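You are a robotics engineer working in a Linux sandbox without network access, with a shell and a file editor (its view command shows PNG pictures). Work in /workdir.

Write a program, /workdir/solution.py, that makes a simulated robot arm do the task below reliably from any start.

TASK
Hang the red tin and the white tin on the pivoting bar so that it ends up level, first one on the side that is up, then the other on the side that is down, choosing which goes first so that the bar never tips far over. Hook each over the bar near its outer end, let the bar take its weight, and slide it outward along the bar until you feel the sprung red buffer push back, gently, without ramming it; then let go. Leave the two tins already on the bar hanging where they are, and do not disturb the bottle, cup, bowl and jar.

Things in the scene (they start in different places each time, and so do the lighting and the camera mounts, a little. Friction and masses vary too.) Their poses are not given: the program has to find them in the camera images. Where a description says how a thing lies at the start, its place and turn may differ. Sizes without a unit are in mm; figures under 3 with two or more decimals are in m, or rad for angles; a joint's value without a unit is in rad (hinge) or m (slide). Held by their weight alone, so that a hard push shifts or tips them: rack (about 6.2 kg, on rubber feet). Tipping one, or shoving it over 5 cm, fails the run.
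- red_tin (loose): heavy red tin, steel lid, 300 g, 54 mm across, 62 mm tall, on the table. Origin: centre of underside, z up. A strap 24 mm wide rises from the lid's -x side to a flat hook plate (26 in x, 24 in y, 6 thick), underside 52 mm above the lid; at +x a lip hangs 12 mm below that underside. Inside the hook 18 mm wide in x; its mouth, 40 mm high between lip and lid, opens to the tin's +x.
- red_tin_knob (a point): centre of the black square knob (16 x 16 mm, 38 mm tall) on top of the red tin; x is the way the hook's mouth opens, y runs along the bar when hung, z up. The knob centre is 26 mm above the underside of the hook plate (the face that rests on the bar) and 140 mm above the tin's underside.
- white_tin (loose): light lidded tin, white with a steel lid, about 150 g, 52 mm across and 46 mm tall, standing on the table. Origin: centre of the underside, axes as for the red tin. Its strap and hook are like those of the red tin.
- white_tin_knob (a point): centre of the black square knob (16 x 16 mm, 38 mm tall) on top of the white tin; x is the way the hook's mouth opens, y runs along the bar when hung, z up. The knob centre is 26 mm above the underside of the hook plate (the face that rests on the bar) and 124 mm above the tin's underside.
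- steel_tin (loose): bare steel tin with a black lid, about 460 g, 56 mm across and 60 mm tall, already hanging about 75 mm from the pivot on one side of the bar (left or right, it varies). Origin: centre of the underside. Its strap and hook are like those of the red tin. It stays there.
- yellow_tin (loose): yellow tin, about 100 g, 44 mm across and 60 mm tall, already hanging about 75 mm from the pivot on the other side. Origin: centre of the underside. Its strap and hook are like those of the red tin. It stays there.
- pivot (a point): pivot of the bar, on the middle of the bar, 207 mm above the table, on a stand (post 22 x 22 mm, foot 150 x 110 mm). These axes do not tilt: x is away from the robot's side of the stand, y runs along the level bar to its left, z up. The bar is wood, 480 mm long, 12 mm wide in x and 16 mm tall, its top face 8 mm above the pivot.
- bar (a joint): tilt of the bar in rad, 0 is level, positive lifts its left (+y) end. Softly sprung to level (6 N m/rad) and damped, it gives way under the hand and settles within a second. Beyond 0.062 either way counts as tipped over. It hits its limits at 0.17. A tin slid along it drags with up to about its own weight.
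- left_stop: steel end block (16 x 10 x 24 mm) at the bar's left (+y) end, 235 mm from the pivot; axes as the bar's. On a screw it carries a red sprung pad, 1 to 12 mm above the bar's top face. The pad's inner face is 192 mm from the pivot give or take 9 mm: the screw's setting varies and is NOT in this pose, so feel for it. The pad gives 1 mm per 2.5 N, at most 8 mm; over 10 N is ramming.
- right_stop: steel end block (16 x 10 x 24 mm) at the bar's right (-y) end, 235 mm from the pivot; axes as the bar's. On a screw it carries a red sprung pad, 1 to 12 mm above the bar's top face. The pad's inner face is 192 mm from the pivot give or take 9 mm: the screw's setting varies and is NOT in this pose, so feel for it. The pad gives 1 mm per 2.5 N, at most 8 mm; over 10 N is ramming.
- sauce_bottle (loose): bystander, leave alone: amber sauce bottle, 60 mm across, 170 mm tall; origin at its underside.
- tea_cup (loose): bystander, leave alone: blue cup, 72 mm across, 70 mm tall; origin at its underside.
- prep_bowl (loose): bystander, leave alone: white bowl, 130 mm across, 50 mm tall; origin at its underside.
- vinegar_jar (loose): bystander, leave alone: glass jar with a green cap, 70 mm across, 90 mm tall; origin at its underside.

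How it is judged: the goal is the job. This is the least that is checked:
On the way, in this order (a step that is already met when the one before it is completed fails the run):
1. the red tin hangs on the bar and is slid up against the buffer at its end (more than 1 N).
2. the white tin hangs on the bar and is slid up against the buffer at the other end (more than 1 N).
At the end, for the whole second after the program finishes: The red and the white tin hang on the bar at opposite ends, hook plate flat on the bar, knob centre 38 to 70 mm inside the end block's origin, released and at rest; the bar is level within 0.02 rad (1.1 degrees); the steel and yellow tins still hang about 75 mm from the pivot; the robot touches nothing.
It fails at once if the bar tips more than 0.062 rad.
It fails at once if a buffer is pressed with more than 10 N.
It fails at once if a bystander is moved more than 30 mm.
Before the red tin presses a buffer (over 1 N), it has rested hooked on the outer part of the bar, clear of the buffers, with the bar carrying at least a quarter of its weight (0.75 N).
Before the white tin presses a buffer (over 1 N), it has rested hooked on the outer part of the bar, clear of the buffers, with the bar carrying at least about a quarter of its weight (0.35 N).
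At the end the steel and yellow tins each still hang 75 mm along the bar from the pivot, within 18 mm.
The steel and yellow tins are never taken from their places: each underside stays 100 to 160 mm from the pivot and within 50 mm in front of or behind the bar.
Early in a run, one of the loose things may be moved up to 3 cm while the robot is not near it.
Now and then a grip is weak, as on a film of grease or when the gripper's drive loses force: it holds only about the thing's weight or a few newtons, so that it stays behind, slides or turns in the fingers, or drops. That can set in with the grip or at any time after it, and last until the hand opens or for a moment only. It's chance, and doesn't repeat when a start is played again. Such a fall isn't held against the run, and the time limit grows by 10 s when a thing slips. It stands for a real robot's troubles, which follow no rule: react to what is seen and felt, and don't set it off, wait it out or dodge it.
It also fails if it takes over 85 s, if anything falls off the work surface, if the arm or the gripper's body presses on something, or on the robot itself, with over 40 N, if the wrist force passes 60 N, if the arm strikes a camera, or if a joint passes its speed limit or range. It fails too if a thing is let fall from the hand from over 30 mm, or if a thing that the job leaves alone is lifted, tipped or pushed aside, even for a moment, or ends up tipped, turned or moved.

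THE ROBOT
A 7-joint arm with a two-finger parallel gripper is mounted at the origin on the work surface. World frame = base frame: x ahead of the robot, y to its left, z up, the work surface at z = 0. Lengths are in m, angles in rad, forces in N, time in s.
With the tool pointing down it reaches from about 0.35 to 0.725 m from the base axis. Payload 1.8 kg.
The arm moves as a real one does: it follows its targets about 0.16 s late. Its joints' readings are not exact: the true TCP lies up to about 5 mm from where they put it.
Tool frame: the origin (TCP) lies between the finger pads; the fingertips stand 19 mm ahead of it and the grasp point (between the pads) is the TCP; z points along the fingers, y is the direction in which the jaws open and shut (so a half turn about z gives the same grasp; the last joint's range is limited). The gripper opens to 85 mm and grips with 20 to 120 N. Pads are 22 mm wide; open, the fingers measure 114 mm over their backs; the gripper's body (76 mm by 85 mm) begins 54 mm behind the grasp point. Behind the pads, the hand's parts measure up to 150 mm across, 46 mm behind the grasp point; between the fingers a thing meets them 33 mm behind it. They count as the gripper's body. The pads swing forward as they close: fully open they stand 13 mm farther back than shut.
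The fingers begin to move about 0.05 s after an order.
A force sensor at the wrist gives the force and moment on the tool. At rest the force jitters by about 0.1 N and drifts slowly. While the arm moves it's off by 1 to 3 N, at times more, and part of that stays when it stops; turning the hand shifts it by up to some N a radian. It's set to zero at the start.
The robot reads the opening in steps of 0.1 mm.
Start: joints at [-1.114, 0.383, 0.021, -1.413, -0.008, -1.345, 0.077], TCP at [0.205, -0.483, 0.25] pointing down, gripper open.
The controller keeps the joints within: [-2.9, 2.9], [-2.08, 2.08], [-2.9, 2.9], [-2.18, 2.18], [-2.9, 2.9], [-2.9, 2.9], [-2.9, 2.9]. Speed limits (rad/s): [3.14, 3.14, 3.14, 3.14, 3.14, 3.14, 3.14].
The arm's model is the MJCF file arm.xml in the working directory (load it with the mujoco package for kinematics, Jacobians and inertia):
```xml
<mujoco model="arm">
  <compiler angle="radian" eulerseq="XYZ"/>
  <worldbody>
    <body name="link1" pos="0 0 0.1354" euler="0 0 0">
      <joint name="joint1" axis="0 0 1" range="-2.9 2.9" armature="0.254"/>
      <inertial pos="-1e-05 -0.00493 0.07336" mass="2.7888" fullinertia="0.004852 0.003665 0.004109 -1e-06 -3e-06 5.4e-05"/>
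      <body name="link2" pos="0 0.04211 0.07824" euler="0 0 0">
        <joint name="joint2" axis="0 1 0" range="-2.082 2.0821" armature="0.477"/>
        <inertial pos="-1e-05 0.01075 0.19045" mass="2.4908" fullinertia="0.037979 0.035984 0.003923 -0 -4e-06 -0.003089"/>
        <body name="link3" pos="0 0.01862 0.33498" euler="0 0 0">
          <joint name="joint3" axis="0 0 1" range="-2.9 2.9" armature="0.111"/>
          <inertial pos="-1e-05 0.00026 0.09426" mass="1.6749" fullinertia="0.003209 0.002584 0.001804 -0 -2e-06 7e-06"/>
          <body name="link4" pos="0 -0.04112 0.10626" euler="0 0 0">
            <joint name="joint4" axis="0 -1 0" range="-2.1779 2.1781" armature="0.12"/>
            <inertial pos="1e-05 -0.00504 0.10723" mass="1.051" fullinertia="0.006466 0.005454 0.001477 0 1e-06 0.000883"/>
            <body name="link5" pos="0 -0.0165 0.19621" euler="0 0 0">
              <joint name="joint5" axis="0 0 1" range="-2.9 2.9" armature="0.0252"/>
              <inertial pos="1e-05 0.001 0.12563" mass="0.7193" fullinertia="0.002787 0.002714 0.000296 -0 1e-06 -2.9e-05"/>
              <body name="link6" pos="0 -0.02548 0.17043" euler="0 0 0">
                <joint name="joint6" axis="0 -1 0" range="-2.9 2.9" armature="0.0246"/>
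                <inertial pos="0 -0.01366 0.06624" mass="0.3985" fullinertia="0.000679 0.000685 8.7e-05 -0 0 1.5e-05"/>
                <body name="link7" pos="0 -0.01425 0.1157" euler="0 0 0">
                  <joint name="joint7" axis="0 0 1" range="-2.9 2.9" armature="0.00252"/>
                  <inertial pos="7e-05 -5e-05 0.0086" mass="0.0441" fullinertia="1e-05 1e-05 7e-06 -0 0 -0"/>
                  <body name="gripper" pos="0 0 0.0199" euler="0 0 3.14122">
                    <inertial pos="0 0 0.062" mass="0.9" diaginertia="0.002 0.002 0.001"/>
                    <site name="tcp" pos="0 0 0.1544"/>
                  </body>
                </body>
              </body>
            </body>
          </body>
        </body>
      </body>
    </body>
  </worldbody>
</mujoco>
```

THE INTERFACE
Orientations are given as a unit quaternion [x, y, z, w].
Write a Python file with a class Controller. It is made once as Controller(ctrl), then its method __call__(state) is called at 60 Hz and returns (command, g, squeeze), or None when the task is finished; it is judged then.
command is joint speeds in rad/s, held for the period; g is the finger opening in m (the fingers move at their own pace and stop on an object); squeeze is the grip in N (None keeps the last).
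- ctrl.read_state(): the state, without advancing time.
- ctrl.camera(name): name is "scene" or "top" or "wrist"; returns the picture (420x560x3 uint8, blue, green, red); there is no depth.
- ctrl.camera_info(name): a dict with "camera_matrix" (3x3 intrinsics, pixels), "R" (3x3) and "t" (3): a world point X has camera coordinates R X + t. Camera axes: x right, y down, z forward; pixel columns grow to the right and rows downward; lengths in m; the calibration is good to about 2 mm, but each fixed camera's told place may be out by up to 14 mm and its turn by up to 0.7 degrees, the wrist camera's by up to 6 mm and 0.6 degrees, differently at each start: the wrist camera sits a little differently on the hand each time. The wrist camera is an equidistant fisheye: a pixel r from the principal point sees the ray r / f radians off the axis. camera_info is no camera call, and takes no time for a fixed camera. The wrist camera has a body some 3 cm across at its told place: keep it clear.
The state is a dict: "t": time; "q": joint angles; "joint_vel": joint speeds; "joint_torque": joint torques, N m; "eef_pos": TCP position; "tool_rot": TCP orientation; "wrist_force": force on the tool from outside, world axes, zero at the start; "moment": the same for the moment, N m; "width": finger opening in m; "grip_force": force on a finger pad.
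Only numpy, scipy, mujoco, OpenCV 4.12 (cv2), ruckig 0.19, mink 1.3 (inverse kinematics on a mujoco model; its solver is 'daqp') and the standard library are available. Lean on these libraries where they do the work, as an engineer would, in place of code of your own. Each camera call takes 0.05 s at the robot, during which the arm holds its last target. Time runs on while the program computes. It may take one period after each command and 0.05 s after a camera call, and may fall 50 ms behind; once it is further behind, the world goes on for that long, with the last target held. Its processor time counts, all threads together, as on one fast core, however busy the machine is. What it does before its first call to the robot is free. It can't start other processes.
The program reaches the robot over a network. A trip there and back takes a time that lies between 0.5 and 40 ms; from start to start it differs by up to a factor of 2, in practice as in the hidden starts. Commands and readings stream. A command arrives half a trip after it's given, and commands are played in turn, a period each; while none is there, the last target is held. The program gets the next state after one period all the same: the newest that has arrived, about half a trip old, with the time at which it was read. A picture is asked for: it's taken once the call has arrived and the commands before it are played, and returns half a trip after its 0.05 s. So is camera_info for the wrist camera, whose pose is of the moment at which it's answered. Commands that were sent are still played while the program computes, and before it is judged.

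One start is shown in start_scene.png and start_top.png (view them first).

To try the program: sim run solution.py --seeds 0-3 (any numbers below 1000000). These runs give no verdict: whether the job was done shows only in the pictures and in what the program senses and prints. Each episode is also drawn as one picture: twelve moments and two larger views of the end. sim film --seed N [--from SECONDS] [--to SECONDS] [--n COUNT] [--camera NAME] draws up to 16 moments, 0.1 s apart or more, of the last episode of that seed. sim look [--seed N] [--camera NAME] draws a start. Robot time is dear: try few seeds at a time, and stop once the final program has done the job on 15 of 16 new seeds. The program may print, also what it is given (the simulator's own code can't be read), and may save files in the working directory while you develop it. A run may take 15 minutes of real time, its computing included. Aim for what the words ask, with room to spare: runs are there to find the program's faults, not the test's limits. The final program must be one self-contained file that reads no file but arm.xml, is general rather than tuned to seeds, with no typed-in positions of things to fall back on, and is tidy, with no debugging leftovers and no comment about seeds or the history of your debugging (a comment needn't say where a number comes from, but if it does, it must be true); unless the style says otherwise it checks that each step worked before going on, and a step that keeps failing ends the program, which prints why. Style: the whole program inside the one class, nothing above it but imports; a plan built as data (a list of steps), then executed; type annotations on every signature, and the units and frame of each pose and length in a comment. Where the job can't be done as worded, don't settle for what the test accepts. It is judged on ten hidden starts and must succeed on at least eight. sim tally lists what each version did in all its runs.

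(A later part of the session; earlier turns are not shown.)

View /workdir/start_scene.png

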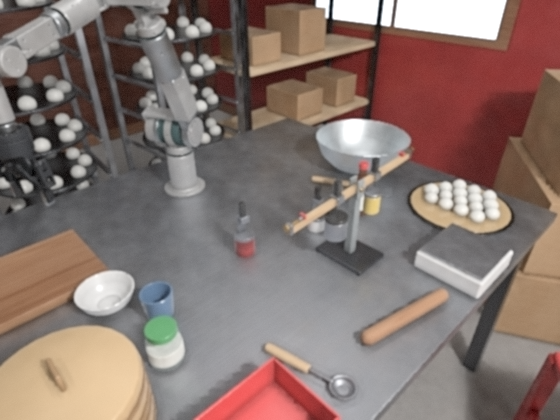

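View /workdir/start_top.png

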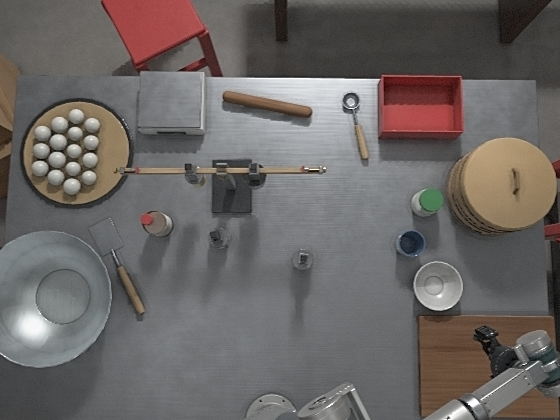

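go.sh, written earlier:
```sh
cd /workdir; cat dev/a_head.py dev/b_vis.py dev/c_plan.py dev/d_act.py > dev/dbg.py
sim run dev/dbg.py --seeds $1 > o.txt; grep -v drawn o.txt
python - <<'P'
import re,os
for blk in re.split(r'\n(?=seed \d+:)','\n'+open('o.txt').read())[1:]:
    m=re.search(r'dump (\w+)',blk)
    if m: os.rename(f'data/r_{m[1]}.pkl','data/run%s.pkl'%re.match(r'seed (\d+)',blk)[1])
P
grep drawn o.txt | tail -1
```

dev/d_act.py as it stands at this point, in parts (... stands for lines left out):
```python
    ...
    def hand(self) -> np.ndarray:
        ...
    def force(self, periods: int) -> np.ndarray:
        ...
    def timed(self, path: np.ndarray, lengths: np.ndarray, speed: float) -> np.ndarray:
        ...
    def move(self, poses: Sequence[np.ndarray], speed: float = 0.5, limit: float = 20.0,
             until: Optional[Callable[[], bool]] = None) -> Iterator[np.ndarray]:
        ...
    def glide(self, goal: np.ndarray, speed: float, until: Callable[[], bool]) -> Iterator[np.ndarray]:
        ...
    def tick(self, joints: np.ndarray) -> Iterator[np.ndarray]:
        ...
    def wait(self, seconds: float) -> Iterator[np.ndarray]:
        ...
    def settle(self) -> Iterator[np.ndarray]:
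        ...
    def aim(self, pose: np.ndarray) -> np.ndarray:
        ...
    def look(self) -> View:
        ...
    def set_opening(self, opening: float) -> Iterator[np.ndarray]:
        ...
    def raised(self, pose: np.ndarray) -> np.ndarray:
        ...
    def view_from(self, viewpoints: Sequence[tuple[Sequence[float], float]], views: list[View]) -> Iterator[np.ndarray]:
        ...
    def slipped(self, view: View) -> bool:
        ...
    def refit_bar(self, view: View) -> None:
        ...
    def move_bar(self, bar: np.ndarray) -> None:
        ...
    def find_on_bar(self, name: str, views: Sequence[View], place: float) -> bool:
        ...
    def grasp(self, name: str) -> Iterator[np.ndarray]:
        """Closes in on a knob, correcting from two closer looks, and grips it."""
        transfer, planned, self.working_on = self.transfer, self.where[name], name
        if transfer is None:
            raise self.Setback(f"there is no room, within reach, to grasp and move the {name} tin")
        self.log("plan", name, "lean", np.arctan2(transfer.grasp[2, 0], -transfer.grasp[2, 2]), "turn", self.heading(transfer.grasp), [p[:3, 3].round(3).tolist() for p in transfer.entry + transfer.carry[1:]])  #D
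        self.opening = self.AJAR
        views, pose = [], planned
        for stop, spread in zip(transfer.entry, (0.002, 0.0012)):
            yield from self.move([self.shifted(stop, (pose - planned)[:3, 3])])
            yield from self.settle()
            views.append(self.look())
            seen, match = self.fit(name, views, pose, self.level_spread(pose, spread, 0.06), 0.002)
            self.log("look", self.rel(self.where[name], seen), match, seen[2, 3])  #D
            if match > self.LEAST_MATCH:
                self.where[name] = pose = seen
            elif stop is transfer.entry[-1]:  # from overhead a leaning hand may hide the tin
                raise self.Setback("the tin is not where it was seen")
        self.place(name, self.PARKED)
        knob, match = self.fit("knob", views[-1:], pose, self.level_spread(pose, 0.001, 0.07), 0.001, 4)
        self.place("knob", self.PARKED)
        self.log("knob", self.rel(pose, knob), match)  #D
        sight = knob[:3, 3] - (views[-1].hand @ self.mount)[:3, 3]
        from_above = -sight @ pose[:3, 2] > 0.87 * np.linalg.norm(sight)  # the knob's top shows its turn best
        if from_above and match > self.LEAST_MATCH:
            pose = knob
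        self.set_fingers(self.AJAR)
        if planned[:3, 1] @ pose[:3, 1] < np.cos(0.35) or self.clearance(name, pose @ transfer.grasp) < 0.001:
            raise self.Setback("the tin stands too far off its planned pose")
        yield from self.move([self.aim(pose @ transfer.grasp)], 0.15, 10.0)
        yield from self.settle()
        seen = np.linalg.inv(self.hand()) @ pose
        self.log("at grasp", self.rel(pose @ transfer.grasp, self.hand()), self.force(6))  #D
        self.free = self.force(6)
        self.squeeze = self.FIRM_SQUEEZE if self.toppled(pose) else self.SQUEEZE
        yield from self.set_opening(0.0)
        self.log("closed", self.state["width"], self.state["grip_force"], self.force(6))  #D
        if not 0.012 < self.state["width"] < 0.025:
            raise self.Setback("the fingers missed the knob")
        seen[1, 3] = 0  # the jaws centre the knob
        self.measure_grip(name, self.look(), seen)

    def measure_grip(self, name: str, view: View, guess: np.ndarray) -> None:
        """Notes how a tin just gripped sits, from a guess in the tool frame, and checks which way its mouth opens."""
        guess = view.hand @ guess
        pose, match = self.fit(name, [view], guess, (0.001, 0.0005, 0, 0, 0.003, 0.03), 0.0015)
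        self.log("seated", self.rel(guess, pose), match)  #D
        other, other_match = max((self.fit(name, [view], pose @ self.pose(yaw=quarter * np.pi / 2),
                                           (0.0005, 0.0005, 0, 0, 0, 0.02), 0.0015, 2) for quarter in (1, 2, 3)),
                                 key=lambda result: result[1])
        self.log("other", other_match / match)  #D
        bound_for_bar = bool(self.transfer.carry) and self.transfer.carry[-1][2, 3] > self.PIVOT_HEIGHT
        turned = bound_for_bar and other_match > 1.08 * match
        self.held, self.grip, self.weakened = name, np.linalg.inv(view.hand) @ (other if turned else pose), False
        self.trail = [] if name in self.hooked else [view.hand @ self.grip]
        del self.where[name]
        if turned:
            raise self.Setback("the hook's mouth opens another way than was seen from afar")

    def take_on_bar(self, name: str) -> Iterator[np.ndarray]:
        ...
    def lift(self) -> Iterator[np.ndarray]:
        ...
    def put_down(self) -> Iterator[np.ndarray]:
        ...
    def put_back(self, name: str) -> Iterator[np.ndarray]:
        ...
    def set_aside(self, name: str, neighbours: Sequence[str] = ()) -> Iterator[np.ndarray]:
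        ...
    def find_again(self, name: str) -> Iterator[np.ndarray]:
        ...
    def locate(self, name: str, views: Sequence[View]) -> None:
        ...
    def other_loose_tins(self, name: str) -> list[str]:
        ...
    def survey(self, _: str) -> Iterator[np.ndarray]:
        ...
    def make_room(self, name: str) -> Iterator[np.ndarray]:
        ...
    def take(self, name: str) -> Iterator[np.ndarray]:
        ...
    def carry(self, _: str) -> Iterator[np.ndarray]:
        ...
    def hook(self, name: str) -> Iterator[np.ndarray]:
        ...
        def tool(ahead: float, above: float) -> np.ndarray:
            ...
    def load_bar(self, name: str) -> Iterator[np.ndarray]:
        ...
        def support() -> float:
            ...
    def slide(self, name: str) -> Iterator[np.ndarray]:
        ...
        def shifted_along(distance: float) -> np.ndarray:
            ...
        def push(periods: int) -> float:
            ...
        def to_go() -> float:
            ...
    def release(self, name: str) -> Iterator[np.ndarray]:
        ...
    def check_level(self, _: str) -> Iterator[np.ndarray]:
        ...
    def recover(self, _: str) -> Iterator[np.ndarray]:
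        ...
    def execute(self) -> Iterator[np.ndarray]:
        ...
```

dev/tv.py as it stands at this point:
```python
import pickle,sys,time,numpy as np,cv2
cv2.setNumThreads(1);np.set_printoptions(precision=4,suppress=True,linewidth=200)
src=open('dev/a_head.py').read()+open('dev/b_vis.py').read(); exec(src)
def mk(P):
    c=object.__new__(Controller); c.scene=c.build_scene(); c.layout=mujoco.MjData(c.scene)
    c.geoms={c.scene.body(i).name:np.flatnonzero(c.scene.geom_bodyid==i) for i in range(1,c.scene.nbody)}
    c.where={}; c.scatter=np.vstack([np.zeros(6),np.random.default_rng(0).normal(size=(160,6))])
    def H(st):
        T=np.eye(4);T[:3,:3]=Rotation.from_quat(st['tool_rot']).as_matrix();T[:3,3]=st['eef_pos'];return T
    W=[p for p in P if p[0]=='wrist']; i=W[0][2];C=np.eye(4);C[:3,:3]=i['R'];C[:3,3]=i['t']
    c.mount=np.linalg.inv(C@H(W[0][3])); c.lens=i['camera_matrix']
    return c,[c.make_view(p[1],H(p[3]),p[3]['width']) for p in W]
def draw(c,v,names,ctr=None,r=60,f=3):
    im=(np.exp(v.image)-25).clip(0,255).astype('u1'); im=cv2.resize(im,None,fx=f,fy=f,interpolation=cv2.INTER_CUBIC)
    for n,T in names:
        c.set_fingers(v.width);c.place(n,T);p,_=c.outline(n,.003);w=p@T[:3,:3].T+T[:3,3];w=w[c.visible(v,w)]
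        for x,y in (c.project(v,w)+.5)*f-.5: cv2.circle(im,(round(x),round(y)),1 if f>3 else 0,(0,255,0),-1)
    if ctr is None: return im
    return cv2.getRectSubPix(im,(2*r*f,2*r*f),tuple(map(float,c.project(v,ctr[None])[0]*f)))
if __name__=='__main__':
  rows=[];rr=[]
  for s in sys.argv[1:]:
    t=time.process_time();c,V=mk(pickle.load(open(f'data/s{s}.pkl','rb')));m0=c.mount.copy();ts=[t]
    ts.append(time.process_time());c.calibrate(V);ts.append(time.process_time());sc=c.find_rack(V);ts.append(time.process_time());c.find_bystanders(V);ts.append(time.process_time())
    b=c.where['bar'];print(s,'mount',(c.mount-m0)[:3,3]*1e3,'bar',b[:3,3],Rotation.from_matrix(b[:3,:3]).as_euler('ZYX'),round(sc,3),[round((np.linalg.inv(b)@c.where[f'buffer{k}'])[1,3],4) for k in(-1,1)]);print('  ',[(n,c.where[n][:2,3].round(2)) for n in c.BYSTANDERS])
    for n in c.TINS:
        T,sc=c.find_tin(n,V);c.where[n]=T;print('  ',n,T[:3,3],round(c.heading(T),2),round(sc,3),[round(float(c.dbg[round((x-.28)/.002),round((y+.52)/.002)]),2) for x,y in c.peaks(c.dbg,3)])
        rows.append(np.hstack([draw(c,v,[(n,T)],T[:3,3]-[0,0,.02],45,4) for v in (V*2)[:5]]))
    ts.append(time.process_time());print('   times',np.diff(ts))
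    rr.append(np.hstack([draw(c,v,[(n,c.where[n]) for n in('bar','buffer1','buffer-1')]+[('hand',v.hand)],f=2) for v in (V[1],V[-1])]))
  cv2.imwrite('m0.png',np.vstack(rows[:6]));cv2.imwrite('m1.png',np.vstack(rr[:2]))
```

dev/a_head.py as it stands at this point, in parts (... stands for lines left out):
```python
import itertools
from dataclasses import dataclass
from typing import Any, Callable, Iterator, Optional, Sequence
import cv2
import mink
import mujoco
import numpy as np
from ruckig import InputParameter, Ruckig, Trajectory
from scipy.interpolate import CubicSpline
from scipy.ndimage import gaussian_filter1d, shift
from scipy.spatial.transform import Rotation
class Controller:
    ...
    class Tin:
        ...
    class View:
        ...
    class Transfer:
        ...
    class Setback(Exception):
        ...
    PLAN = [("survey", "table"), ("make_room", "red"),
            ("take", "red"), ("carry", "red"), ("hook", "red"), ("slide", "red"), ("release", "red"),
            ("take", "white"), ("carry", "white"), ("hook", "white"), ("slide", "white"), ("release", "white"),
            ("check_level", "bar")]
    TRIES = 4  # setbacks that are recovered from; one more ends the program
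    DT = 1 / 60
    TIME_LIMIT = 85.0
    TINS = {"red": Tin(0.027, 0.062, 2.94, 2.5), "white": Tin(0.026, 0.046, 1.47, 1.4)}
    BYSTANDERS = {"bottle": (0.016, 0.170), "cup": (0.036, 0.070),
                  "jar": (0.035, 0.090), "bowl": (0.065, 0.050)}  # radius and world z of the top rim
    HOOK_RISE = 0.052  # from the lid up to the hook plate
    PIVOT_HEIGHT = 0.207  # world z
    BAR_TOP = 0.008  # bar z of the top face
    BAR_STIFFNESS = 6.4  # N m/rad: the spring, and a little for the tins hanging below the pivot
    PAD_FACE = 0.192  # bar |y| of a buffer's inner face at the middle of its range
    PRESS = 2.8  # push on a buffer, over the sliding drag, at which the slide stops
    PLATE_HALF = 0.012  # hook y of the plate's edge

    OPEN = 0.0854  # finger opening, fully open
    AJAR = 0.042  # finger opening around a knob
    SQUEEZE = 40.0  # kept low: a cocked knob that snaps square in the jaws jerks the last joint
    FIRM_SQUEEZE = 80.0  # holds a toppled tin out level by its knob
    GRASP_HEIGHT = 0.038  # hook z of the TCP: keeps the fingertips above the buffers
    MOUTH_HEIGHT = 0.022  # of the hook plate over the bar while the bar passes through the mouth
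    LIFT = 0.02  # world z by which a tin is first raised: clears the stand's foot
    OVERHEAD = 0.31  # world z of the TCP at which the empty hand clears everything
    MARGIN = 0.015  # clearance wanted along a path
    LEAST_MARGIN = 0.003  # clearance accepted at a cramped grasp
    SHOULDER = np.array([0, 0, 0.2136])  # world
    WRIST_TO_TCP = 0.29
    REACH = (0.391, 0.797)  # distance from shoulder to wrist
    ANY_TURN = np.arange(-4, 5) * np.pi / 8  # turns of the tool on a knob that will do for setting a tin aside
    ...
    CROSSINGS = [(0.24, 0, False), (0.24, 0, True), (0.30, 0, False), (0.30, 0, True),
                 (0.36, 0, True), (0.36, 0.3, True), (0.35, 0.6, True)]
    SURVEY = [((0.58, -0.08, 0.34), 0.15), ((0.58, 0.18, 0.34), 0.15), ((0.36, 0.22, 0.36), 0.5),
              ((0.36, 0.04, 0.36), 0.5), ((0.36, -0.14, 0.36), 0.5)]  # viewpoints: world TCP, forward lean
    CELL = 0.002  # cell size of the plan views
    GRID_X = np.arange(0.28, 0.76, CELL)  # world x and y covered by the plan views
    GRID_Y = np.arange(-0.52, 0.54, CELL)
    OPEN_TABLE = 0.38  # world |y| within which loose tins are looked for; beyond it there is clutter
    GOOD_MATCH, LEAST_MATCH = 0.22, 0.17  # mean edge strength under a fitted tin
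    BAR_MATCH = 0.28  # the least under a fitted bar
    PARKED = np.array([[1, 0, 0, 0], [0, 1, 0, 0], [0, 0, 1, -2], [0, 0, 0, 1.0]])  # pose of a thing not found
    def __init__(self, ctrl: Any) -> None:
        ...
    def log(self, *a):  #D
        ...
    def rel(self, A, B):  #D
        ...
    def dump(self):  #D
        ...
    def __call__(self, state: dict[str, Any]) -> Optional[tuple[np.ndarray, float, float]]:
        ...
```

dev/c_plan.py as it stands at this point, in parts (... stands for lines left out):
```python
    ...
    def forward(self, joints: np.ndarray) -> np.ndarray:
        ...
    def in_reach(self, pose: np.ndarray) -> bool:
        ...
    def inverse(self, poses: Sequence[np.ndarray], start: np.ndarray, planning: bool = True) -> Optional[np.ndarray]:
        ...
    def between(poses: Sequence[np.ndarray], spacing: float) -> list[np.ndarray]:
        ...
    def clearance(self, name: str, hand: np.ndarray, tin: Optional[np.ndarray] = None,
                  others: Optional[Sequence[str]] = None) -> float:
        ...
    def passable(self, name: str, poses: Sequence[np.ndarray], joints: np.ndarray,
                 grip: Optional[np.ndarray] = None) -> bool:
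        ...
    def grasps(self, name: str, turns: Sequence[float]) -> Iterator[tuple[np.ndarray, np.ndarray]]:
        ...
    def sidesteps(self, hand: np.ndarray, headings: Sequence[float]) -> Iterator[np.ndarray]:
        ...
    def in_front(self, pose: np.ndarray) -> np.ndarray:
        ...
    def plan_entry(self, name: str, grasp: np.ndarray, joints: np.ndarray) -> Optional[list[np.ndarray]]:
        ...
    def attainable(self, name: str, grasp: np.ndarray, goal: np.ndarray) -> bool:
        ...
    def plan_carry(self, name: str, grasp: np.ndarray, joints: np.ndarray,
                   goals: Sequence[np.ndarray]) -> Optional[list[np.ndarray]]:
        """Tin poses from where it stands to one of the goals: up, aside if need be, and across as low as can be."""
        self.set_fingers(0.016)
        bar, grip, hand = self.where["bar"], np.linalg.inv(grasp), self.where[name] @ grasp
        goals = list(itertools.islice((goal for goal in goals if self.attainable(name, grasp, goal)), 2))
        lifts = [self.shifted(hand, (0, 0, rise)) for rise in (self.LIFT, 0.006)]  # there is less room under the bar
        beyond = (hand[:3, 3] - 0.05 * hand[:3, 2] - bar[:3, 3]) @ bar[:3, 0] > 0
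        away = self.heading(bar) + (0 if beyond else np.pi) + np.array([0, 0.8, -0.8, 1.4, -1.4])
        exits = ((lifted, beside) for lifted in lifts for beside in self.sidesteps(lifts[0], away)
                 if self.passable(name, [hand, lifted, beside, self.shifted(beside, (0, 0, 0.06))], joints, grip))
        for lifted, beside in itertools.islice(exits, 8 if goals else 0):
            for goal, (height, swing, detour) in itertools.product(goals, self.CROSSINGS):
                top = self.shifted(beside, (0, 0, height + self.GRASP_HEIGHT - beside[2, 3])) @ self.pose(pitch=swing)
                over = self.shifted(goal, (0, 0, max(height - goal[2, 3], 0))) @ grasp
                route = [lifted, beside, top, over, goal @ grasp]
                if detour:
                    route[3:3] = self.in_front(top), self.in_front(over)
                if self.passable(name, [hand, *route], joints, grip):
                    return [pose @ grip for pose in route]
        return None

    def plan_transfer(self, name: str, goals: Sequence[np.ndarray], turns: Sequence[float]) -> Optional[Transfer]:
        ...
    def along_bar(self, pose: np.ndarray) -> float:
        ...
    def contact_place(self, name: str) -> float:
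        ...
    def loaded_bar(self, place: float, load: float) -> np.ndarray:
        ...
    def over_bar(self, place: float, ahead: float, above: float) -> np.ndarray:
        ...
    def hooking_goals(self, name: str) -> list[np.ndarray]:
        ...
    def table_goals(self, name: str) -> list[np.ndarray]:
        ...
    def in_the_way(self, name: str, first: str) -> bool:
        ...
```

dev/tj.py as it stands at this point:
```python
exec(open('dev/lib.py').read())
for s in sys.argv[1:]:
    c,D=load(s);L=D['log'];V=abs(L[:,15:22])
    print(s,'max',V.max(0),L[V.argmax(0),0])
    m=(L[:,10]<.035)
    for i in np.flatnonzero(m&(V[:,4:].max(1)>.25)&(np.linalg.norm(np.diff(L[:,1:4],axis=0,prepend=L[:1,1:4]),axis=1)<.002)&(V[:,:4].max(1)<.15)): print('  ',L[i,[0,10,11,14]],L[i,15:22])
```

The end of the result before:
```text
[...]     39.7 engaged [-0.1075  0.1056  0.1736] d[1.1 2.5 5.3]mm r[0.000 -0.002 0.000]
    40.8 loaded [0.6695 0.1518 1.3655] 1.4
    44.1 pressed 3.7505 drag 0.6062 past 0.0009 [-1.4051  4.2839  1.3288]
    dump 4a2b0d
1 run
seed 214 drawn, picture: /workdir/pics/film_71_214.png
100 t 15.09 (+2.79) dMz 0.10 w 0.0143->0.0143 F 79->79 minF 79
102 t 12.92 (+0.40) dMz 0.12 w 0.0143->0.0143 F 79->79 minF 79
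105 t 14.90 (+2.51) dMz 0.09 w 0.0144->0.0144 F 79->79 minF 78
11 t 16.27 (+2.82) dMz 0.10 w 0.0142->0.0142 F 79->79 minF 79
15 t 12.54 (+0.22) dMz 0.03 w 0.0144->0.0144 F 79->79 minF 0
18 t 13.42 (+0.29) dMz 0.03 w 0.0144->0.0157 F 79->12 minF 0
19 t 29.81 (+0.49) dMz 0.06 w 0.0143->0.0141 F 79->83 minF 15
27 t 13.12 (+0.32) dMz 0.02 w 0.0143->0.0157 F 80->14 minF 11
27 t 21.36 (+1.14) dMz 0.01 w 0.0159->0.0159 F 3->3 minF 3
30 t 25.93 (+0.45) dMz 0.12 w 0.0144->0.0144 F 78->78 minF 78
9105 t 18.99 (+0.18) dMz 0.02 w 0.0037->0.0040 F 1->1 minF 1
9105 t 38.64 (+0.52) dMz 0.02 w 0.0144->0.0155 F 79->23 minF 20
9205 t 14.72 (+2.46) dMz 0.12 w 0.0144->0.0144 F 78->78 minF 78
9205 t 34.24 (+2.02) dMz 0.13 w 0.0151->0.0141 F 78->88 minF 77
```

```bash
cd /workdir; python - <<'P'
exec(open('dev/ed.py').read())
edit('dev/d_act.py',[
('''        yield from self.move([self.aim(pose @ transfer.grasp)], 0.15, 10.0)
        yield from self.settle()
''','''        if self.bound_for_bar():
            yield from self.square_up(self.aim(pose @ transfer.grasp))
        else:
            yield from self.move([self.aim(pose @ transfer.grasp)], 0.15, 10.0)
        yield from self.settle()
'''),
('''    def measure_grip(self''','''    def bound_for_bar(self) -> bool:
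        """Whether the planned transfer takes a tin from the table to the bar."""
        return bool(self.transfer.carry) and self.transfer.carry[-1][2, 3] > self.PIVOT_HEIGHT

    def square_up(self, goal: np.ndarray) -> Iterator[np.ndarray]:
        """Brings the tool to a grasp, narrowing the jaws to the knob's width on the last few mm down.

        Pads at rest would lock a knob that stands a little turned; sliding pads turn it square.
        """
        yield from self.move([self.shifted(goal, (0, 0, 0.006))], 0.15, 10.0)
        yield from self.wait(0.1)
        self.opening = self.KNOB + 0.004
        yield from self.wait(0.1)
        openings = iter(self.KNOB + np.linspace(0.003, 0, 30))
        for joints in self.move([goal], 0.012, 15.0):
            self.opening = next(openings, self.KNOB)
            yield joints

    def measure_grip(self'''),
('''        bound_for_bar = bool(self.transfer.carry) and self.transfer.carry[-1][2, 3] > self.PIVOT_HEIGHT
        turned = bound_for_bar and''','''        turned = self.bound_for_bar() and'''),
])
edit('dev/a_head.py',[("    AJAR = 0.042 ","    KNOB = 0.016  # finger opening that just touches a knob\n    AJAR = 0.042 ")])
edit('dev/c_plan.py',[("self.set_fingers(0.016)","self.set_fingers(self.KNOB)")])
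P
bash dev/go.sh 214,4 | grep -vE " (buffer|eased|bar d|votes|found|rel|mount|other|look|grip d) ?" | cut -c1-130; python - <<'P'
exec(open('dev/lib.py').read())
L=load(214)[1]['log']; i=np.flatnonzero((L[1:,10]<.03)&(L[:-1,10]>=.03))[1]
for r in L[i:i+80:2]: print(r[[0,3,6,7,8,9,10,11,14,21]])
P
```

```text
seed 214: ran (57.06 s, 1.67 s of it while the program computed)
  peaks (forces smoothed over 0.04 s; joint_speed as a share of its limit): {'wrist_N': 6.48, 'joint_speed': 0.49}
  printed:
    8.0 plan red lean 0.2 turn -0.0 [[0.435, 0.03, 0.31], [0.435, 0.03, 0.193], [0.435, 0.03, 0.134], [0.435, 0.03, 0.239], [0.556
    12.2 knob d[1.1 -0.8 0.0]mm r[0.000 0.000 -0.099] 0.2246
    13.7 at grasp d[0.0 0.1 -0.0]mm r[0.001 0.002 -0.001] [ 1.0797 -3.4506  1.1663]
    14.0 closed 0.0152 41.5776 [ 0.236  -3.4311  3.9104]
    14.0 seated d[-0.3 0.4 0.0]mm r[-0.000 -0.004 -0.016] 0.4002
    14.3 lifted [ 0.113  -0.3457 -0.4766]
    14.4 s, take red: the grip is weak.
    16.6 plan red lean 0.2 turn -0.0 [[0.435, 0.031, 0.31], [0.435, 0.031, 0.193], [0.435, 0.031, 0.134], [0.435, 0.031, 0.239], [
    18.7 knob d[1.0 -0.5 0.0]mm r[0.000 0.000 0.000] 0.2307
    20.2 at grasp d[0.3 -0.5 -0.3]mm r[0.002 0.002 -0.001] [ 0.0517 -3.1196  2.745 ]
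    20.4 closed 0.0152 41.5479 [-0.3064 -2.7172  5.5478]
    20.5 seated d[-1.1 0.1 -0.0]mm r[0.000 -0.002 0.037] 0.3735
    21.5 lifted [ 0.2217 -1.3579 -6.2698]
    26.7 engaged [ 0.2121  0.0683 -0.0903] d[-0.3 1.7 5.1]mm r[-0.000 -0.001 -0.001]
    28.0 loaded [-0.0826  0.2319  2.8523] 2.5
    32.2 pressed 3.227 drag 0.6441 past 0.0039 [-0.9213 -4.115   2.8077]
    35.0 plan white lean 0.2 turn -0.0 [[0.448, -0.065, 0.31], [0.448, -0.065, 0.177], [0.448, -0.065, 0.118], [0.448, -0.065, 0.2
    38.2 knob d[0.3 0.0 0.0]mm r[0.000 0.000 -0.042] 0.2486
    39.9 at grasp d[-0.1 -1.0 0.2]mm r[-0.000 0.001 -0.003] [ 1.956  -5.6514  0.9318]
    40.1 closed 0.0152 41.6049 [ 1.6544 -4.9959  3.2207]
    40.2 seated d[0.6 0.4 -0.0]mm r[0.000 0.007 -0.064] 0.3869
    41.1 lifted [-0.2598 -0.2149 -3.1066]
    45.9 engaged [ 0.1134 -0.2238 -0.011 ] d[0.8 -0.1 5.6]mm r[-0.000 -0.002 0.000]
    47.1 loaded [ 0.7799 -0.5158  1.7555] 1.4
    50.4 pressed 3.8346 drag 0.1048 past 0.0009 [-1.3124  3.8654  1.1411]
    dump 4a2b0d
seed 4: ran (94.03 s, 2.42 s of it while the program computed)
  peaks (forces smoothed over 0.04 s; joint_speed as a share of its limit): {'wrist_N': 16.35, 'joint_speed': 0.95}
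  printed:
    7.9 aside white [ 0.44   -0.15    0.1181]
    7.9 plan white lean -0.6 turn -0.3927 [[0.63, -0.04, 0.31], [0.63, -0.04, 0.156], [0.636, -0.04, 0.118], [0.647, -0.041, 0.364
    12.5 knob d[-0.0 -0.3 0.0]mm r[0.000 0.000 0.015] 0.2922
    15.1 at grasp d[0.2 0.4 0.8]mm r[-0.001 0.002 -0.000] [ 4.6826 -1.8371 -0.727 ]
    15.4 closed 0.0186 38.9103 [ 5.1279 -1.8149 -0.3147]
    15.4 seated d[-0.1 0.3 0.0]mm r[0.000 -0.002 -0.001] 0.3254
    16.3 lifted [-0.5901  0.3402 -1.6286]
    16.3 s, make_room red: the tin is askew in the fingers.
    25.4 plan red lean 0.2 turn -0.0 [[0.437, 0.089, 0.31], [0.437, 0.089, 0.193], [0.437, 0.089, 0.134], [0.437, 0.089, 0.239], [
    28.4 knob d[-0.1 0.1 0.0]mm r[0.000 0.000 -0.090] 0.2256
    30.0 s, take red: the hand met something.
    34.8 plan red lean 0.2 turn -0.0 [[0.439, 0.09, 0.31], [0.439, 0.09, 0.193], [0.439, 0.09, 0.134], [0.439, 0.09, 0.239], [0.55
    37.3 knob d[-0.7 0.3 0.0]mm r[0.000 0.000 -0.106] 0.2108
    38.7 s, take red: the hand met something.
    43.4 plan red lean 0.2 turn -0.0 [[0.441, 0.091, 0.31], [0.441, 0.091, 0.193], [0.441, 0.091, 0.134], [0.441, 0.091, 0.239], [
    46.0 knob d[-0.1 0.1 0.0]mm r[0.000 0.000 -0.026] 0.2266
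    47.5 at grasp d[-0.1 0.0 0.1]mm r[0.000 0.002 -0.002] [ 3.4599 -1.2155  2.074 ]
    47.8 closed 0.0152 41.5365 [ 2.5649 -1.2127  4.5296]
    47.9 seated d[0.7 -0.5 -0.0]mm r[0.000 -0.007 0.020] 0.3374
    48.8 lifted [ 0.0565 -0.2968 -5.1367]
    54.4 engaged [ 0.0179 -0.0395 -0.1891] d[0.7 -1.0 5.3]mm r[-0.000 -0.002 0.001]
    55.8 loaded [ 0.0382 -0.0343  2.369 ] 2.5
    59.3 pressed 3.449 drag 0.4232 past 0.0012 [-1.78   -3.817   2.5936]
    62.0 plan white lean -0.4 turn 0.0 [[0.624, -0.042, 0.31], [0.624, -0.042, 0.158], [0.624, -0.039, 0.118], [0.646, -0.044, 0.3
    65.0 knob d[0.0 -0.7 0.0]mm r[0.000 0.000 0.015] 0.4061
    65.0 s, take white: the tin stands too far off its planned pose.
    70.9 plan white lean -0.4 turn 0.0 [[0.625, -0.039, 0.31], [0.625, -0.039, 0.158], [0.625, -0.039, 0.118], [0.647, -0.042, 0.3
    74.7 knob d[-0.0 -0.4 0.0]mm r[0.000 0.000 0.055] 0.4215
    76.5 at grasp d[0.2 -0.2 -0.4]mm r[0.001 0.002 -0.001] [ 4.3786 -1.5667  1.1676]
    76.7 closed 0.0151 41.1355 [ 4.6493 -1.4708  2.8073]
    76.8 seated d[-0.6 -0.3 -0.0]mm r[0.000 -0.004 0.013] 0.3747
    77.8 lifted [-0.4707  0.0279 -2.9392]
    85.1 engaged [0.2483 0.0451 0.1697] d[0.2 0.2 4.9]mm r[-0.000 -0.001 0.000]
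    86.2 loaded [ 0.6078 -0.1871  1.3856] 1.4
    90.0 pressed 3.5923 drag 0.2027 past 0.0026 [0.8126 3.7879 1.3557]
    dump 7aa8cd
2 run
seed 214 drawn, picture: /workdir/pics/film_73_214.png
[19.3583  0.1581  0.1588  0.3197 -4.1973 -0.6708  0.0324  0.      0.0006 -0.005 ]
[19.3917  0.1578  0.1587  0.2298 -4.2714 -0.3371  0.0275  0.      0.0039 -0.0034]
[19.425   0.1574  0.1586  0.1957 -4.3673 -0.399   0.0224  0.      0.0121 -0.002 ]
[19.4583  0.157   0.1584  0.2693 -4.1431 -0.2876  0.019   0.      0.0111  0.0005]
[19.4917  0.1566  0.1583  0.7159 -4.2641 -0.3453  0.0185  0.0027  0.0066  0.0008]
[19.525   0.1562  0.158   0.5057 -4.221  -0.0545  0.0183  0.1306  0.018  -0.0016]
[19.5583  0.1558  0.1577  0.6887 -4.3064  0.192   0.018   0.1451  0.0126 -0.0001]
[19.5917  0.1555  0.1574  0.5904 -4.0057  0.0458  0.0178  0.1528  0.0156  0.0003]
[19.625   0.1551  0.1571  0.6717 -4.1228  0.0492  0.0176  0.1354  0.017  -0.0001]
[19.6583  0.1547  0.1567  0.5326 -4.4366  0.1996  0.0174  0.1015  0.0106 -0.0006]
[19.6917  0.1543  0.1563  0.6165 -4.3979  0.076   0.0173  0.0796  0.0109  0.0004]
[19.725   0.1539  0.1558  0.7007 -4.3391 -0.2545  0.017   0.117   0.0105 -0.0008]
[19.7583  0.1535  0.1555  0.7778 -4.4816  0.1854  0.0168  0.1318  0.0083  0.0093]
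[19.7917  0.1531  0.1551  1.0628 -4.3068  0.0511  0.0166  0.1114  0.0089  0.0093]
[19.825   0.1528  0.1547  0.9381 -4.2687 -0.19    0.0164  0.1681  0.0173  0.0109]
[19.8583  0.1524  0.1543  0.4752 -4.0984  0.1603  0.0162  0.2472  0.0261  0.0091]
[19.8917  0.1522  0.154   0.5672 -3.2114  1.0312  0.0161  0.6383  0.0191  0.0045]
[19.925   0.1522  0.1537  0.927  -3.6707  1.0706  0.0161  0.6413  0.0197  0.0078]
[19.9583  0.1522  0.1534  0.6666 -3.6025  1.2636  0.0161  0.8054  0.0335  0.0053]
[19.9917  0.1522  0.1532  0.6332 -3.3839  1.264   0.0161  0.9029  0.0379  0.0046]
[20.025   0.1522  0.1531  0.3776 -3.3597  1.9046  0.0161  1.1317  0.0396  0.0039]
[20.0583  0.1522  0.153   0.0498 -3.2438  2.2202  0.0161  1.3424  0.0365  0.0023]
[20.0917  0.1522  0.153   0.1054 -3.2171  2.5176  0.0161  1.5099  0.0441  0.0013]
[20.125   0.1522  0.153   0.0457 -3.2131  2.7625  0.0161  1.671   0.0464  0.0015]
[20.1583  0.1522  0.1529  0.052  -2.9262  3.1559  0.0161  1.8301  0.0433  0.0007]
[20.1917  0.1522  0.1529  0.0718 -2.8989  3.4511  0.0161  1.9266  0.0496  0.0005]
[20.225   0.1522  0.153  -1.0347 -2.9403  6.844   0.0156 17.9276  0.0579 -0.0021]
[20.2583  0.1522  0.153  -1.0326 -2.46    5.2253  0.0152 41.4243  0.0431 -0.0048]
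[20.2917  0.1522  0.1531 -0.2561 -2.4633  5.6394  0.0152 41.5692  0.0568 -0.0003]
[20.325   0.1522  0.153  -0.549  -2.5973  5.2388  0.0152 41.5403  0.0503  0.0016]
[20.3583  0.1522  0.1531 -0.0546 -2.684   5.6785  0.0152 41.5501  0.0632 -0.0015]
[20.3917  0.1522  0.1531 -0.334  -2.9085  5.5145  0.0152 41.542   0.0551  0.0013]
[20.4833  0.1522  0.1531 -0.2878 -2.6245  5.5949  0.0152 41.5473  0.0476 -0.0003]
[20.5167  0.1524  0.1531 -0.4526 -2.7406  5.3389  0.0152 41.5449  0.0596 -0.0003]
[20.55    0.153   0.153  -0.3874 -2.6679  5.4836  0.0152 41.5464  0.0561  0.0002]
[20.5833  0.1542  0.153  -0.4108 -2.8116  5.3311  0.0152 41.5454  0.0606  0.0009]
[20.6167  0.1564  0.1531 -0.3751 -2.5377  5.4972  0.0152 41.5467  0.0546 -0.0003]
[20.65    0.1591  0.153  -0.0177 -2.5819  5.2614  0.0152 41.5089  0.0676  0.0006]
[20.6833  0.1621  0.1531  0.1667 -2.5012  4.9533  0.0152 41.533   0.0547 -0.0006]
[20.7167  0.1651  0.1531  1.7567 -2.6825  0.6918  0.0152 40.9781  0.0536 -0.0325]
```

```bash
cd /workdir; python - <<'P'
exec(open('dev/lib.py').read())
L=load(4)[1]['log']; V=abs(L[:,15:22]); print(V.max(0),L[V.argmax(0),0])
def show(a,b,k=1):
    print('--')
    for r in L[(L[:,0]>a)&(L[:,0]<b)][::k]: print(r[[0,3,6,7,8,9,10,11,14]],r[15:22].round(2))
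t=L[V.max(1).argmax(),0]; show(t-.15,t+.15); show(15.3,16.4,2); show(29.0,30.2,2)
P
sed -n '/seed 4:/,$p' o.txt | sed -n 1,45p | cut -c1-130
```

```text
[1.2811 1.2312 0.9867 1.5341 0.8193 1.2241 1.7693] [ 0.8333  9.7917 26.025   4.0417  4.0917 66.8417 69.8833]
--
[69.75    0.34    0.3396  5.434  -0.4516  1.4344  0.0854  0.      0.0382] [-0.51 -0.05 -0.8   0.    0.36  0.06 -1.48]
[69.7667  0.34    0.3389  5.7268 -0.5104  0.301   0.0854  0.      0.0291] [-0.54 -0.03 -0.85  0.03  0.47  0.03 -1.57]
[69.7833  0.34    0.3381  4.2629 -1.0807  0.4088  0.0854  0.      0.064 ] [-0.57 -0.   -0.9   0.06  0.53  0.04 -1.44]
[69.8     0.34    0.3374  3.3264  0.2676 -0.4648  0.0854  0.      0.0599] [-0.61  0.01 -0.92  0.08  0.49  0.04 -1.5 ]
[69.8167  0.34    0.337   3.5152  0.1325  0.0874  0.0854  0.      0.0611] [-0.65  0.01 -0.92  0.11  0.4   0.04 -1.53]
[69.8333  0.34    0.3369  2.7258 -1.1409 -1.2203  0.0854  0.      0.0206] [-0.72  0.01 -0.76  0.12  0.06 -0.02 -1.37]
[69.85    0.34    0.3373  2.4075 -2.881  -1.7767  0.0854  0.     -0.0383] [-0.76  0.05 -0.76  0.19  0.24  0.06 -1.59]
[69.8667  0.34    0.3378  2.435  -3.4228 -0.5676  0.0854  0.     -0.0274] [-0.83  0.09 -0.74  0.23  0.49  0.07 -1.74]
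[69.8833  0.34    0.338   3.2049 -1.7848  0.4888  0.0854  0.     -0.0073] [-0.88  0.12 -0.71  0.24  0.64  0.03 -1.77]
[69.9     0.34    0.338   2.018  -1.6979 -0.1306  0.0854  0.     -0.0007] [-0.73  0.16 -0.72  0.23  0.46 -0.01 -1.55]
[69.9167  0.34    0.3378  1.2643 -2.7097 -0.3307  0.0854  0.     -0.0318] [-0.79  0.19 -0.67  0.24  0.57  0.   -1.67]
[69.9333  0.34    0.3377  2.1998 -2.1574  0.6032  0.0854  0.     -0.0057] [-0.8   0.21 -0.67  0.27  0.72  0.01 -1.75]
[69.95    0.34    0.3376  2.4816 -2.5091 -0.0387  0.0854  0.      0.0155] [-0.81  0.24 -0.63  0.28  0.68 -0.01 -1.7 ]
[69.9667  0.34    0.3375  2.3153 -1.5396  0.4965  0.0854  0.      0.0258] [-0.81  0.26 -0.62  0.3   0.64  0.   -1.66]
[69.9833  0.34    0.3375  3.9295 -2.5653  0.2927  0.0854  0.      0.0182] [-0.81  0.29 -0.6   0.31  0.57 -0.   -1.65]
[70.      0.34    0.3375  3.8033 -3.4199  0.0986  0.0854  0.      0.0123] [-0.83  0.31 -0.58  0.33  0.56  0.   -1.67]
[70.0167  0.34    0.3376  2.1307 -2.8932 -0.0919  0.0854  0.      0.0052] [-0.87  0.33 -0.56  0.34  0.61  0.   -1.72]
[70.0333  0.34    0.3377  2.7606 -2.6004  0.1511  0.0854  0.      0.0101] [-0.9   0.35 -0.53  0.35  0.66 -0.01 -1.62]
--
[15.3167  0.1357  0.1357  5.3179 -1.8714 -0.7533  0.0186 38.8882  0.0643] [-0.    0.01  0.   -0.01 -0.02 -0.02 -0.06]
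[15.35    0.1357  0.1357  4.9735 -2.1746 -0.4662  0.0186 38.8653  0.0583] [-0.   -0.    0.    0.   -0.    0.02 -0.  ]
[15.5083  0.1357  0.1357  5.2751 -1.5451  0.0099  0.0151 45.314   0.0607] [-0.   -0.   -0.02 -0.01  0.01 -0.01 -0.02]
[15.5417  0.1359  0.1357  5.4776 -2.1464 -0.5889  0.0151 45.2843  0.0704] [-0.   -0.   -0.01 -0.01  0.01 -0.   -0.04]
[15.575   0.1365  0.1357  5.1629 -1.91   -0.3587  0.0151 45.2798  0.0649] [-0.   -0.   -0.   -0.    0.    0.   -0.04]
[15.6083  0.1378  0.1357  5.0563 -1.8315 -0.6669  0.0151 45.2747  0.0728] [-0.  0. -0. -0.  0. -0.  0.]
[15.6417  0.14    0.1357  4.7275 -1.9615 -1.6035  0.0151 45.2383  0.0797] [-0.    0.01  0.    0.02  0.01 -0.01  0.04]
[15.675   0.1427  0.1358  4.7559 -2.0009 -2.4293  0.0151 45.1303  0.0664] [-0.    0.01  0.    0.05  0.03 -0.03  0.02]
[15.7083  0.1458  0.1364  4.537  -2.1079 -2.8182  0.0151 45.1337  0.0602] [ 0.    0.01  0.    0.08  0.02 -0.1   0.02]
[15.7417  0.1488  0.1377  4.2117 -1.892  -3.4196  0.0151 45.1411  0.0427] [ 0.   -0.   -0.    0.12 -0.   -0.14  0.02]
[15.775   0.1515  0.1396  4.5597 -1.9255 -2.2104  0.0151 45.1317  0.0487] [ 0.01 -0.   -0.02  0.16  0.01 -0.16  0.01]
[15.8083  0.1536  0.1418  3.9373 -1.4116 -2.0813  0.0151 45.131   0.0549] [ 0.01 -0.   -0.04  0.18  0.03 -0.18  0.01]
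[15.8417  0.1548  0.144   3.8863 -1.4743 -2.4369  0.0151 45.131   0.0548] [ 0.01  0.   -0.05  0.18  0.04 -0.18  0.01]
[15.875   0.1553  0.1462  5.2084 -2.0089 -1.6028  0.0151 45.1298  0.0546] [ 0.01 -0.   -0.05  0.17  0.03 -0.17  0.  ]
[15.9083  0.1554  0.1483  4.5452 -1.6715 -2.1009  0.0151 45.1313  0.0562] [ 0.01 -0.   -0.04  0.14  0.01 -0.14  0.  ]
[15.9417  0.1554  0.1499  4.7222 -1.6254 -2.0551  0.0151 45.1315  0.061 ] [ 0.01  0.   -0.04  0.11  0.02 -0.11  0.01]
[15.975   0.1554  0.1511  4.3313 -1.5243 -2.1584  0.0151 45.1306  0.0626] [ 0.01  0.   -0.03  0.08  0.03 -0.08  0.  ]
[16.0083  0.1554  0.1519  4.3977 -1.9461 -2.4561  0.0151 45.1285  0.0604] [ 0.01  0.   -0.02  0.05  0.04 -0.06  0.  ]
[16.0417  0.1554  0.1525  4.2546 -1.7397 -2.4469  0.0151 45.1276  0.0579] [ 0.01  0.   -0.01  0.04  0.01 -0.04  0.  ]
[16.075   0.1554  0.1529  4.1746 -1.8432 -2.1826  0.0151 45.1284  0.0572] [ 0.01  0.   -0.01  0.02 -0.01 -0.03  0.01]
[16.1083  0.1554  0.1531  4.5175 -1.6426 -2.3744  0.0151 45.1296  0.059 ] [ 0.01 -0.   -0.01  0.02  0.   -0.02  0.  ]
[16.1417  0.1554  0.1534  4.3655 -1.5521 -2.3185  0.0151 45.1287  0.0618] [ 0.01  0.   -0.01  0.01  0.01 -0.01  0.  ]
[16.175   0.1554  0.1535  4.0732 -1.5191 -2.2778  0.0151 45.1276  0.0581] [ 0.01  0.   -0.    0.01  0.01 -0.01  0.  ]
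[16.2083  0.1554  0.1536  3.9231 -1.4238 -2.331   0.0151 45.1276  0.052 ] [ 0.01  0.   -0.    0.01  0.   -0.01  0.  ]
[16.2417  0.1554  0.1536  4.0344 -1.4568 -2.2479  0.0151 45.1275  0.0583] [ 0.01 -0.   -0.    0.   -0.   -0.    0.  ]
[16.275   0.1554  0.1537  4.1441 -1.5885 -2.5083  0.0151 45.1272  0.0621] [ 0. -0. -0.  0. -0. -0.  0.]
[16.3583  0.1554  0.1537  4.0465 -1.6457 -2.4577  0.0151 45.1273  0.065 ] [ 0. -0. -0.  0.  0. -0.  0.]
[16.3917  0.1554  0.1537  4.179  -1.6866 -2.3484  0.0151 45.1274  0.059 ] [ 0.  0. -0.  0.  0. -0.  0.]
--
[29.0167  0.1637  0.1715  3.8247 -0.5928  0.4961  0.042   0.      0.0306] [ 0.09  0.08 -0.05 -0.09 -0.09  0.14  0.43]
[29.05    0.162   0.1697  3.6848 -1.0663  0.7186  0.042   0.      0.0295] [ 0.09  0.08 -0.05 -0.08 -0.09  0.14  0.43]
[29.0833  0.1605  0.168   3.7017 -0.7177  0.5444  0.042   0.      0.0241] [ 0.09  0.08 -0.05 -0.08 -0.09  0.14  0.42]
[29.1167  0.1595  0.1662  3.6268 -1.0097 -0.2344  0.042   0.      0.0321] [ 0.09  0.08 -0.05 -0.08 -0.09  0.14  0.41]
[29.15    0.1589  0.1646  3.5196 -0.4675 -0.0603  0.042   0.      0.0308] [ 0.08  0.07 -0.04 -0.08 -0.08  0.13  0.38]
[29.1833  0.1586  0.1631  3.7356 -0.9896  0.5703  0.042   0.      0.0282] [ 0.07  0.06 -0.04 -0.07 -0.07  0.11  0.33]
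[29.2167  0.1585  0.1618  2.9646 -1.4764 -0.2694  0.042   0.      0.0262] [ 0.06  0.05 -0.03 -0.05 -0.06  0.09  0.27]
[29.25    0.1585  0.1607  2.7275 -1.8643 -0.7666  0.042   0.      0.0336] [ 0.04  0.04 -0.02 -0.04 -0.05  0.07  0.21]
[29.2833  0.1585  0.16    3.2175 -2.0711 -0.3328  0.042   0.      0.0276] [ 0.03  0.03 -0.02 -0.03 -0.04  0.05  0.16]
[29.3167  0.1585  0.1596  3.4094 -2.1134  0.0028  0.042   0.      0.0271] [ 0.02  0.02 -0.01 -0.02 -0.03  0.04  0.11]
[29.35    0.1585  0.1593  3.181  -1.7168 -0.0451  0.042   0.      0.0269] [ 0.02  0.01 -0.01 -0.01 -0.02  0.02  0.08]
[29.3833  0.1585  0.1591  3.4285 -1.3938  0.1833  0.042   0.      0.0264] [ 0.01  0.01 -0.01 -0.01 -0.01  0.02  0.05]
[29.4167  0.1585  0.159   3.5496 -1.3372  0.0287  0.0385  0.      0.0231] [ 0.01  0.   -0.   -0.01 -0.01  0.01  0.04]
[29.45    0.1585  0.1589  3.5498 -1.315   0.0878  0.0337  0.      0.0263] [ 0.    0.   -0.   -0.01 -0.01  0.01  0.02]
[29.4833  0.1583  0.1588  3.5159 -1.3169  0.0151  0.0287  0.      0.02  ] [ 0.    0.   -0.   -0.   -0.    0.01  0.02]
[29.5167  0.1579  0.1588  3.3383 -1.6598 -0.1173  0.0238  0.      0.0324] [ 0.    0.   -0.   -0.   -0.    0.01  0.01]
[29.55    0.1576  0.1587  3.3823 -1.5857  0.0386  0.0195  0.      0.0257] [ 0.    0.   -0.   -0.01 -0.    0.01  0.01]
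[29.5833  0.1572  0.1585  2.9958 -1.5708  0.2429  0.0186  0.163   0.0356] [-0.    0.01 -0.   -0.01  0.03  0.02  0.01]
[29.6167  0.1568  0.1583  3.0293 -0.9027  0.1513  0.0184  0.0992  0.0306] [ 0.01  0.01 -0.   -0.01 -0.02  0.02  0.  ]
[29.65    0.1564  0.1581  3.4194 -0.9444 -0.1015  0.0181  0.0272  0.0332] [ 0.    0.01 -0.   -0.01  0.    0.02  0.  ]
[29.6833  0.156   0.1578  3.0791 -1.2777  1.7147  0.0179  1.0074  0.0448] [ 0.    0.01  0.   -0.01 -0.02  0.02 -0.23]
[29.7167  0.1556  0.1578  2.8453 -1.352   3.0057  0.0177  1.7663  0.049 ] [ 0.    0.01 -0.   -0.01 -0.01  0.03 -0.22]
[29.75    0.1552  0.1578  2.4646 -1.4484  4.4861  0.0176  3.2186  0.0482] [ 0.    0.   -0.   -0.   -0.03  0.05  0.05]
[29.7833  0.1548  0.1577  2.2359 -1.2497  7.1079  0.0174  4.8367  0.0571] [ 0.    0.    0.    0.   -0.02  0.03  0.04]
[29.8167  0.1544  0.1578  2.0419 -1.1615  8.3561  0.0173  6.9474  0.0551] [ 0.    0.01 -0.    0.   -0.02  0.03  0.  ]
[29.85    0.154   0.1578  1.8074 -1.0252  9.9094  0.017   9.2375  0.0591] [ 0.    0.   -0.01 -0.   -0.02  0.04 -0.  ]
[29.8833  0.1537  0.1578  1.4405 -1.1685 11.6848  0.0169 11.7111  0.0514] [ 0.    0.   -0.01 -0.   -0.02  0.04  0.01]
[29.9167  0.1533  0.1579  0.8504 -0.9608 12.8168  0.0167 14.3844  0.0517] [ 0.    0.   -0.   -0.   -0.02  0.03 -0.  ]
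[29.95    0.1529  0.1579  0.4334 -1.006  14.3794  0.0166 17.1913  0.0611] [ 0.    0.   -0.   -0.   -0.02  0.03  0.01]
[29.9833  0.1526  0.1579  0.3364 -1.1976 15.9462  0.0165 20.1482  0.0651] [ 0.    0.   -0.   -0.   -0.02  0.03 -0.  ]
[30.0167  0.1526  0.1578  0.0831 -1.0593 17.7421  0.0164 18.4459  0.0624] [-0.    0.01  0.    0.01  0.03  0.02  0.34]
[30.05    0.1526  0.1574  4.9655 -1.6037  4.0941  0.0178  0.      0.0496] [-0.    0.06 -0.01 -0.1   0.06  0.17  0.49]
[30.0833  0.1526  0.1548  3.2471 -0.5701 -0.4405  0.0223  0.      0.04  ] [-0.03  0.07 -0.   -0.08  0.22 -0.15 -0.  ]
[30.1167  0.1526  0.1531  0.0419 -2.1065 -0.6991  0.0273  0.      0.0278] [ 0.    0.02 -0.01 -0.06 -0.12  0.04  0.02]
[30.15    0.1526  0.153   3.4129 -1.6785  0.3899  0.0322  0.      0.0167] [-0.01  0.01 -0.    0.01 -0.1   0.04  0.01]
[30.1833  0.1526  0.1529  4.1237 -1.368   0.6011  0.0372  0.      0.0249] [-0.03  0.01  0.   -0.01  0.09 -0.    0.01]
seed 4: ran (94.03 s, 2.42 s of it while the program computed)
  peaks (forces smoothed over 0.04 s; joint_speed as a share of its limit): {'wrist_N': 16.35, 'joint_speed': 0.95}
  printed:
    7.9 mount [-0.448   0.4367 -4.8812] bar [0.5861 0.1164 0.2071] -0.1082 0.0428 0.5042 [-0.195, 0.193]
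    7.9 red found [0.4373 0.0892 0.112 ] 0.2249 0.2285 5
    7.9 votes [70. 23.  3. 33.] 0.2249
    7.9 rel [-0.145  -0.0431]
    7.9 white found [ 0.5997 -0.0357  0.0979] 0.2664 0.2796 5
    7.9 votes [107.  59.  24.  62.] 0.2664
    7.9 rel [ 0.0299 -0.1497]
    7.9 aside white [ 0.44   -0.15    0.1181]
    7.9 plan white lean -0.6 turn -0.3927 [[0.63, -0.04, 0.31], [0.63, -0.04, 0.156], [0.636, -0.04, 0.118], [0.647, -0.041, 0.364
    11.2 look d[0.4 0.3 0.0]mm r[0.000 0.000 -0.064] 0.2153 0.0981
    12.5 look d[-1.5 -1.5 0.0]mm r[0.000 0.000 0.099] 0.2564 0.0981
    12.5 knob d[-0.0 -0.3 0.0]mm r[0.000 0.000 0.015] 0.2922
    15.1 at grasp d[0.2 0.4 0.8]mm r[-0.001 0.002 -0.000] [ 4.6826 -1.8371 -0.727 ]
    15.4 closed 0.0186 38.9103 [ 5.1279 -1.8149 -0.3147]
    15.4 seated d[-0.1 0.3 0.0]mm r[0.000 -0.002 -0.001] 0.3254
    15.4 other 0.8499
    16.3 lifted [-0.5901  0.3402 -1.6286]
    16.3 grip d[-0.2 1.3 -1.9]mm r[-0.000 0.004 0.000] 0.1666 0.1842 45.1274 0.0151
    16.3 s, make_room red: the tin is askew in the fingers.
    25.4 white found [ 0.5986 -0.0366  0.098 ] -0.2007 0.2693 3
    25.4 votes [68. 46. 16. 40.] -0.2007
    25.4 rel [ 0.029  -0.1507]
    25.4 plan red lean 0.2 turn -0.0 [[0.437, 0.089, 0.31], [0.437, 0.089, 0.193], [0.437, 0.089, 0.134], [0.437, 0.089, 0.239], [
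    27.1 look d[-0.2 -1.4 0.0]mm r[0.000 0.000 -0.109] 0.214 0.1141
    28.4 look d[-0.2 0.7 0.0]mm r[0.000 0.000 -0.010] 0.239 0.1141
    28.4 knob d[-0.1 0.1 0.0]mm r[0.000 0.000 -0.090] 0.2256
    30.0 s, take red: the hand met something.
    34.8 red found [0.4393 0.0904 0.1134] 0.0464 0.2999 2
    34.8 votes [42. 20.  0. 21.] 0.0464
    34.8 rel [-0.1431 -0.0417]
    34.8 plan red lean 0.2 turn -0.0 [[0.439, 0.09, 0.31], [0.439, 0.09, 0.193], [0.439, 0.09, 0.134], [0.439, 0.09, 0.239], [0.55
    36.1 look d[-0.5 -0.7 0.0]mm r[0.000 0.000 -0.076] 0.2309 0.1141
    37.3 look d[0.1 -0.3 0.0]mm r[0.000 0.000 0.071] 0.2532 0.1141
    37.3 knob d[-0.7 0.3 0.0]mm r[0.000 0.000 -0.106] 0.2108
    38.7 s, take red: the hand met something.
    43.4 red found [0.4413 0.0906 0.1142] 0.0325 0.3092 2
    43.4 votes [41. 17. -2. 23.] 0.0325
    43.4 rel [-0.1412 -0.0413]
    43.4 plan red lean 0.2 turn -0.0 [[0.441, 0.091, 0.31], [0.441, 0.091, 0.193], [0.441, 0.091, 0.134], [0.441, 0.091, 0.239], [
    44.7 look d[-0.9 -0.5 0.0]mm r[0.000 0.000 -0.110] 0.2293 0.1141
    46.0 look d[0.6 -0.2 0.0]mm r[0.000 0.000 0.049] 0.2626 0.1141
    46.0 knob d[-0.1 0.1 0.0]mm r[0.000 0.000 -0.026] 0.2266
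```

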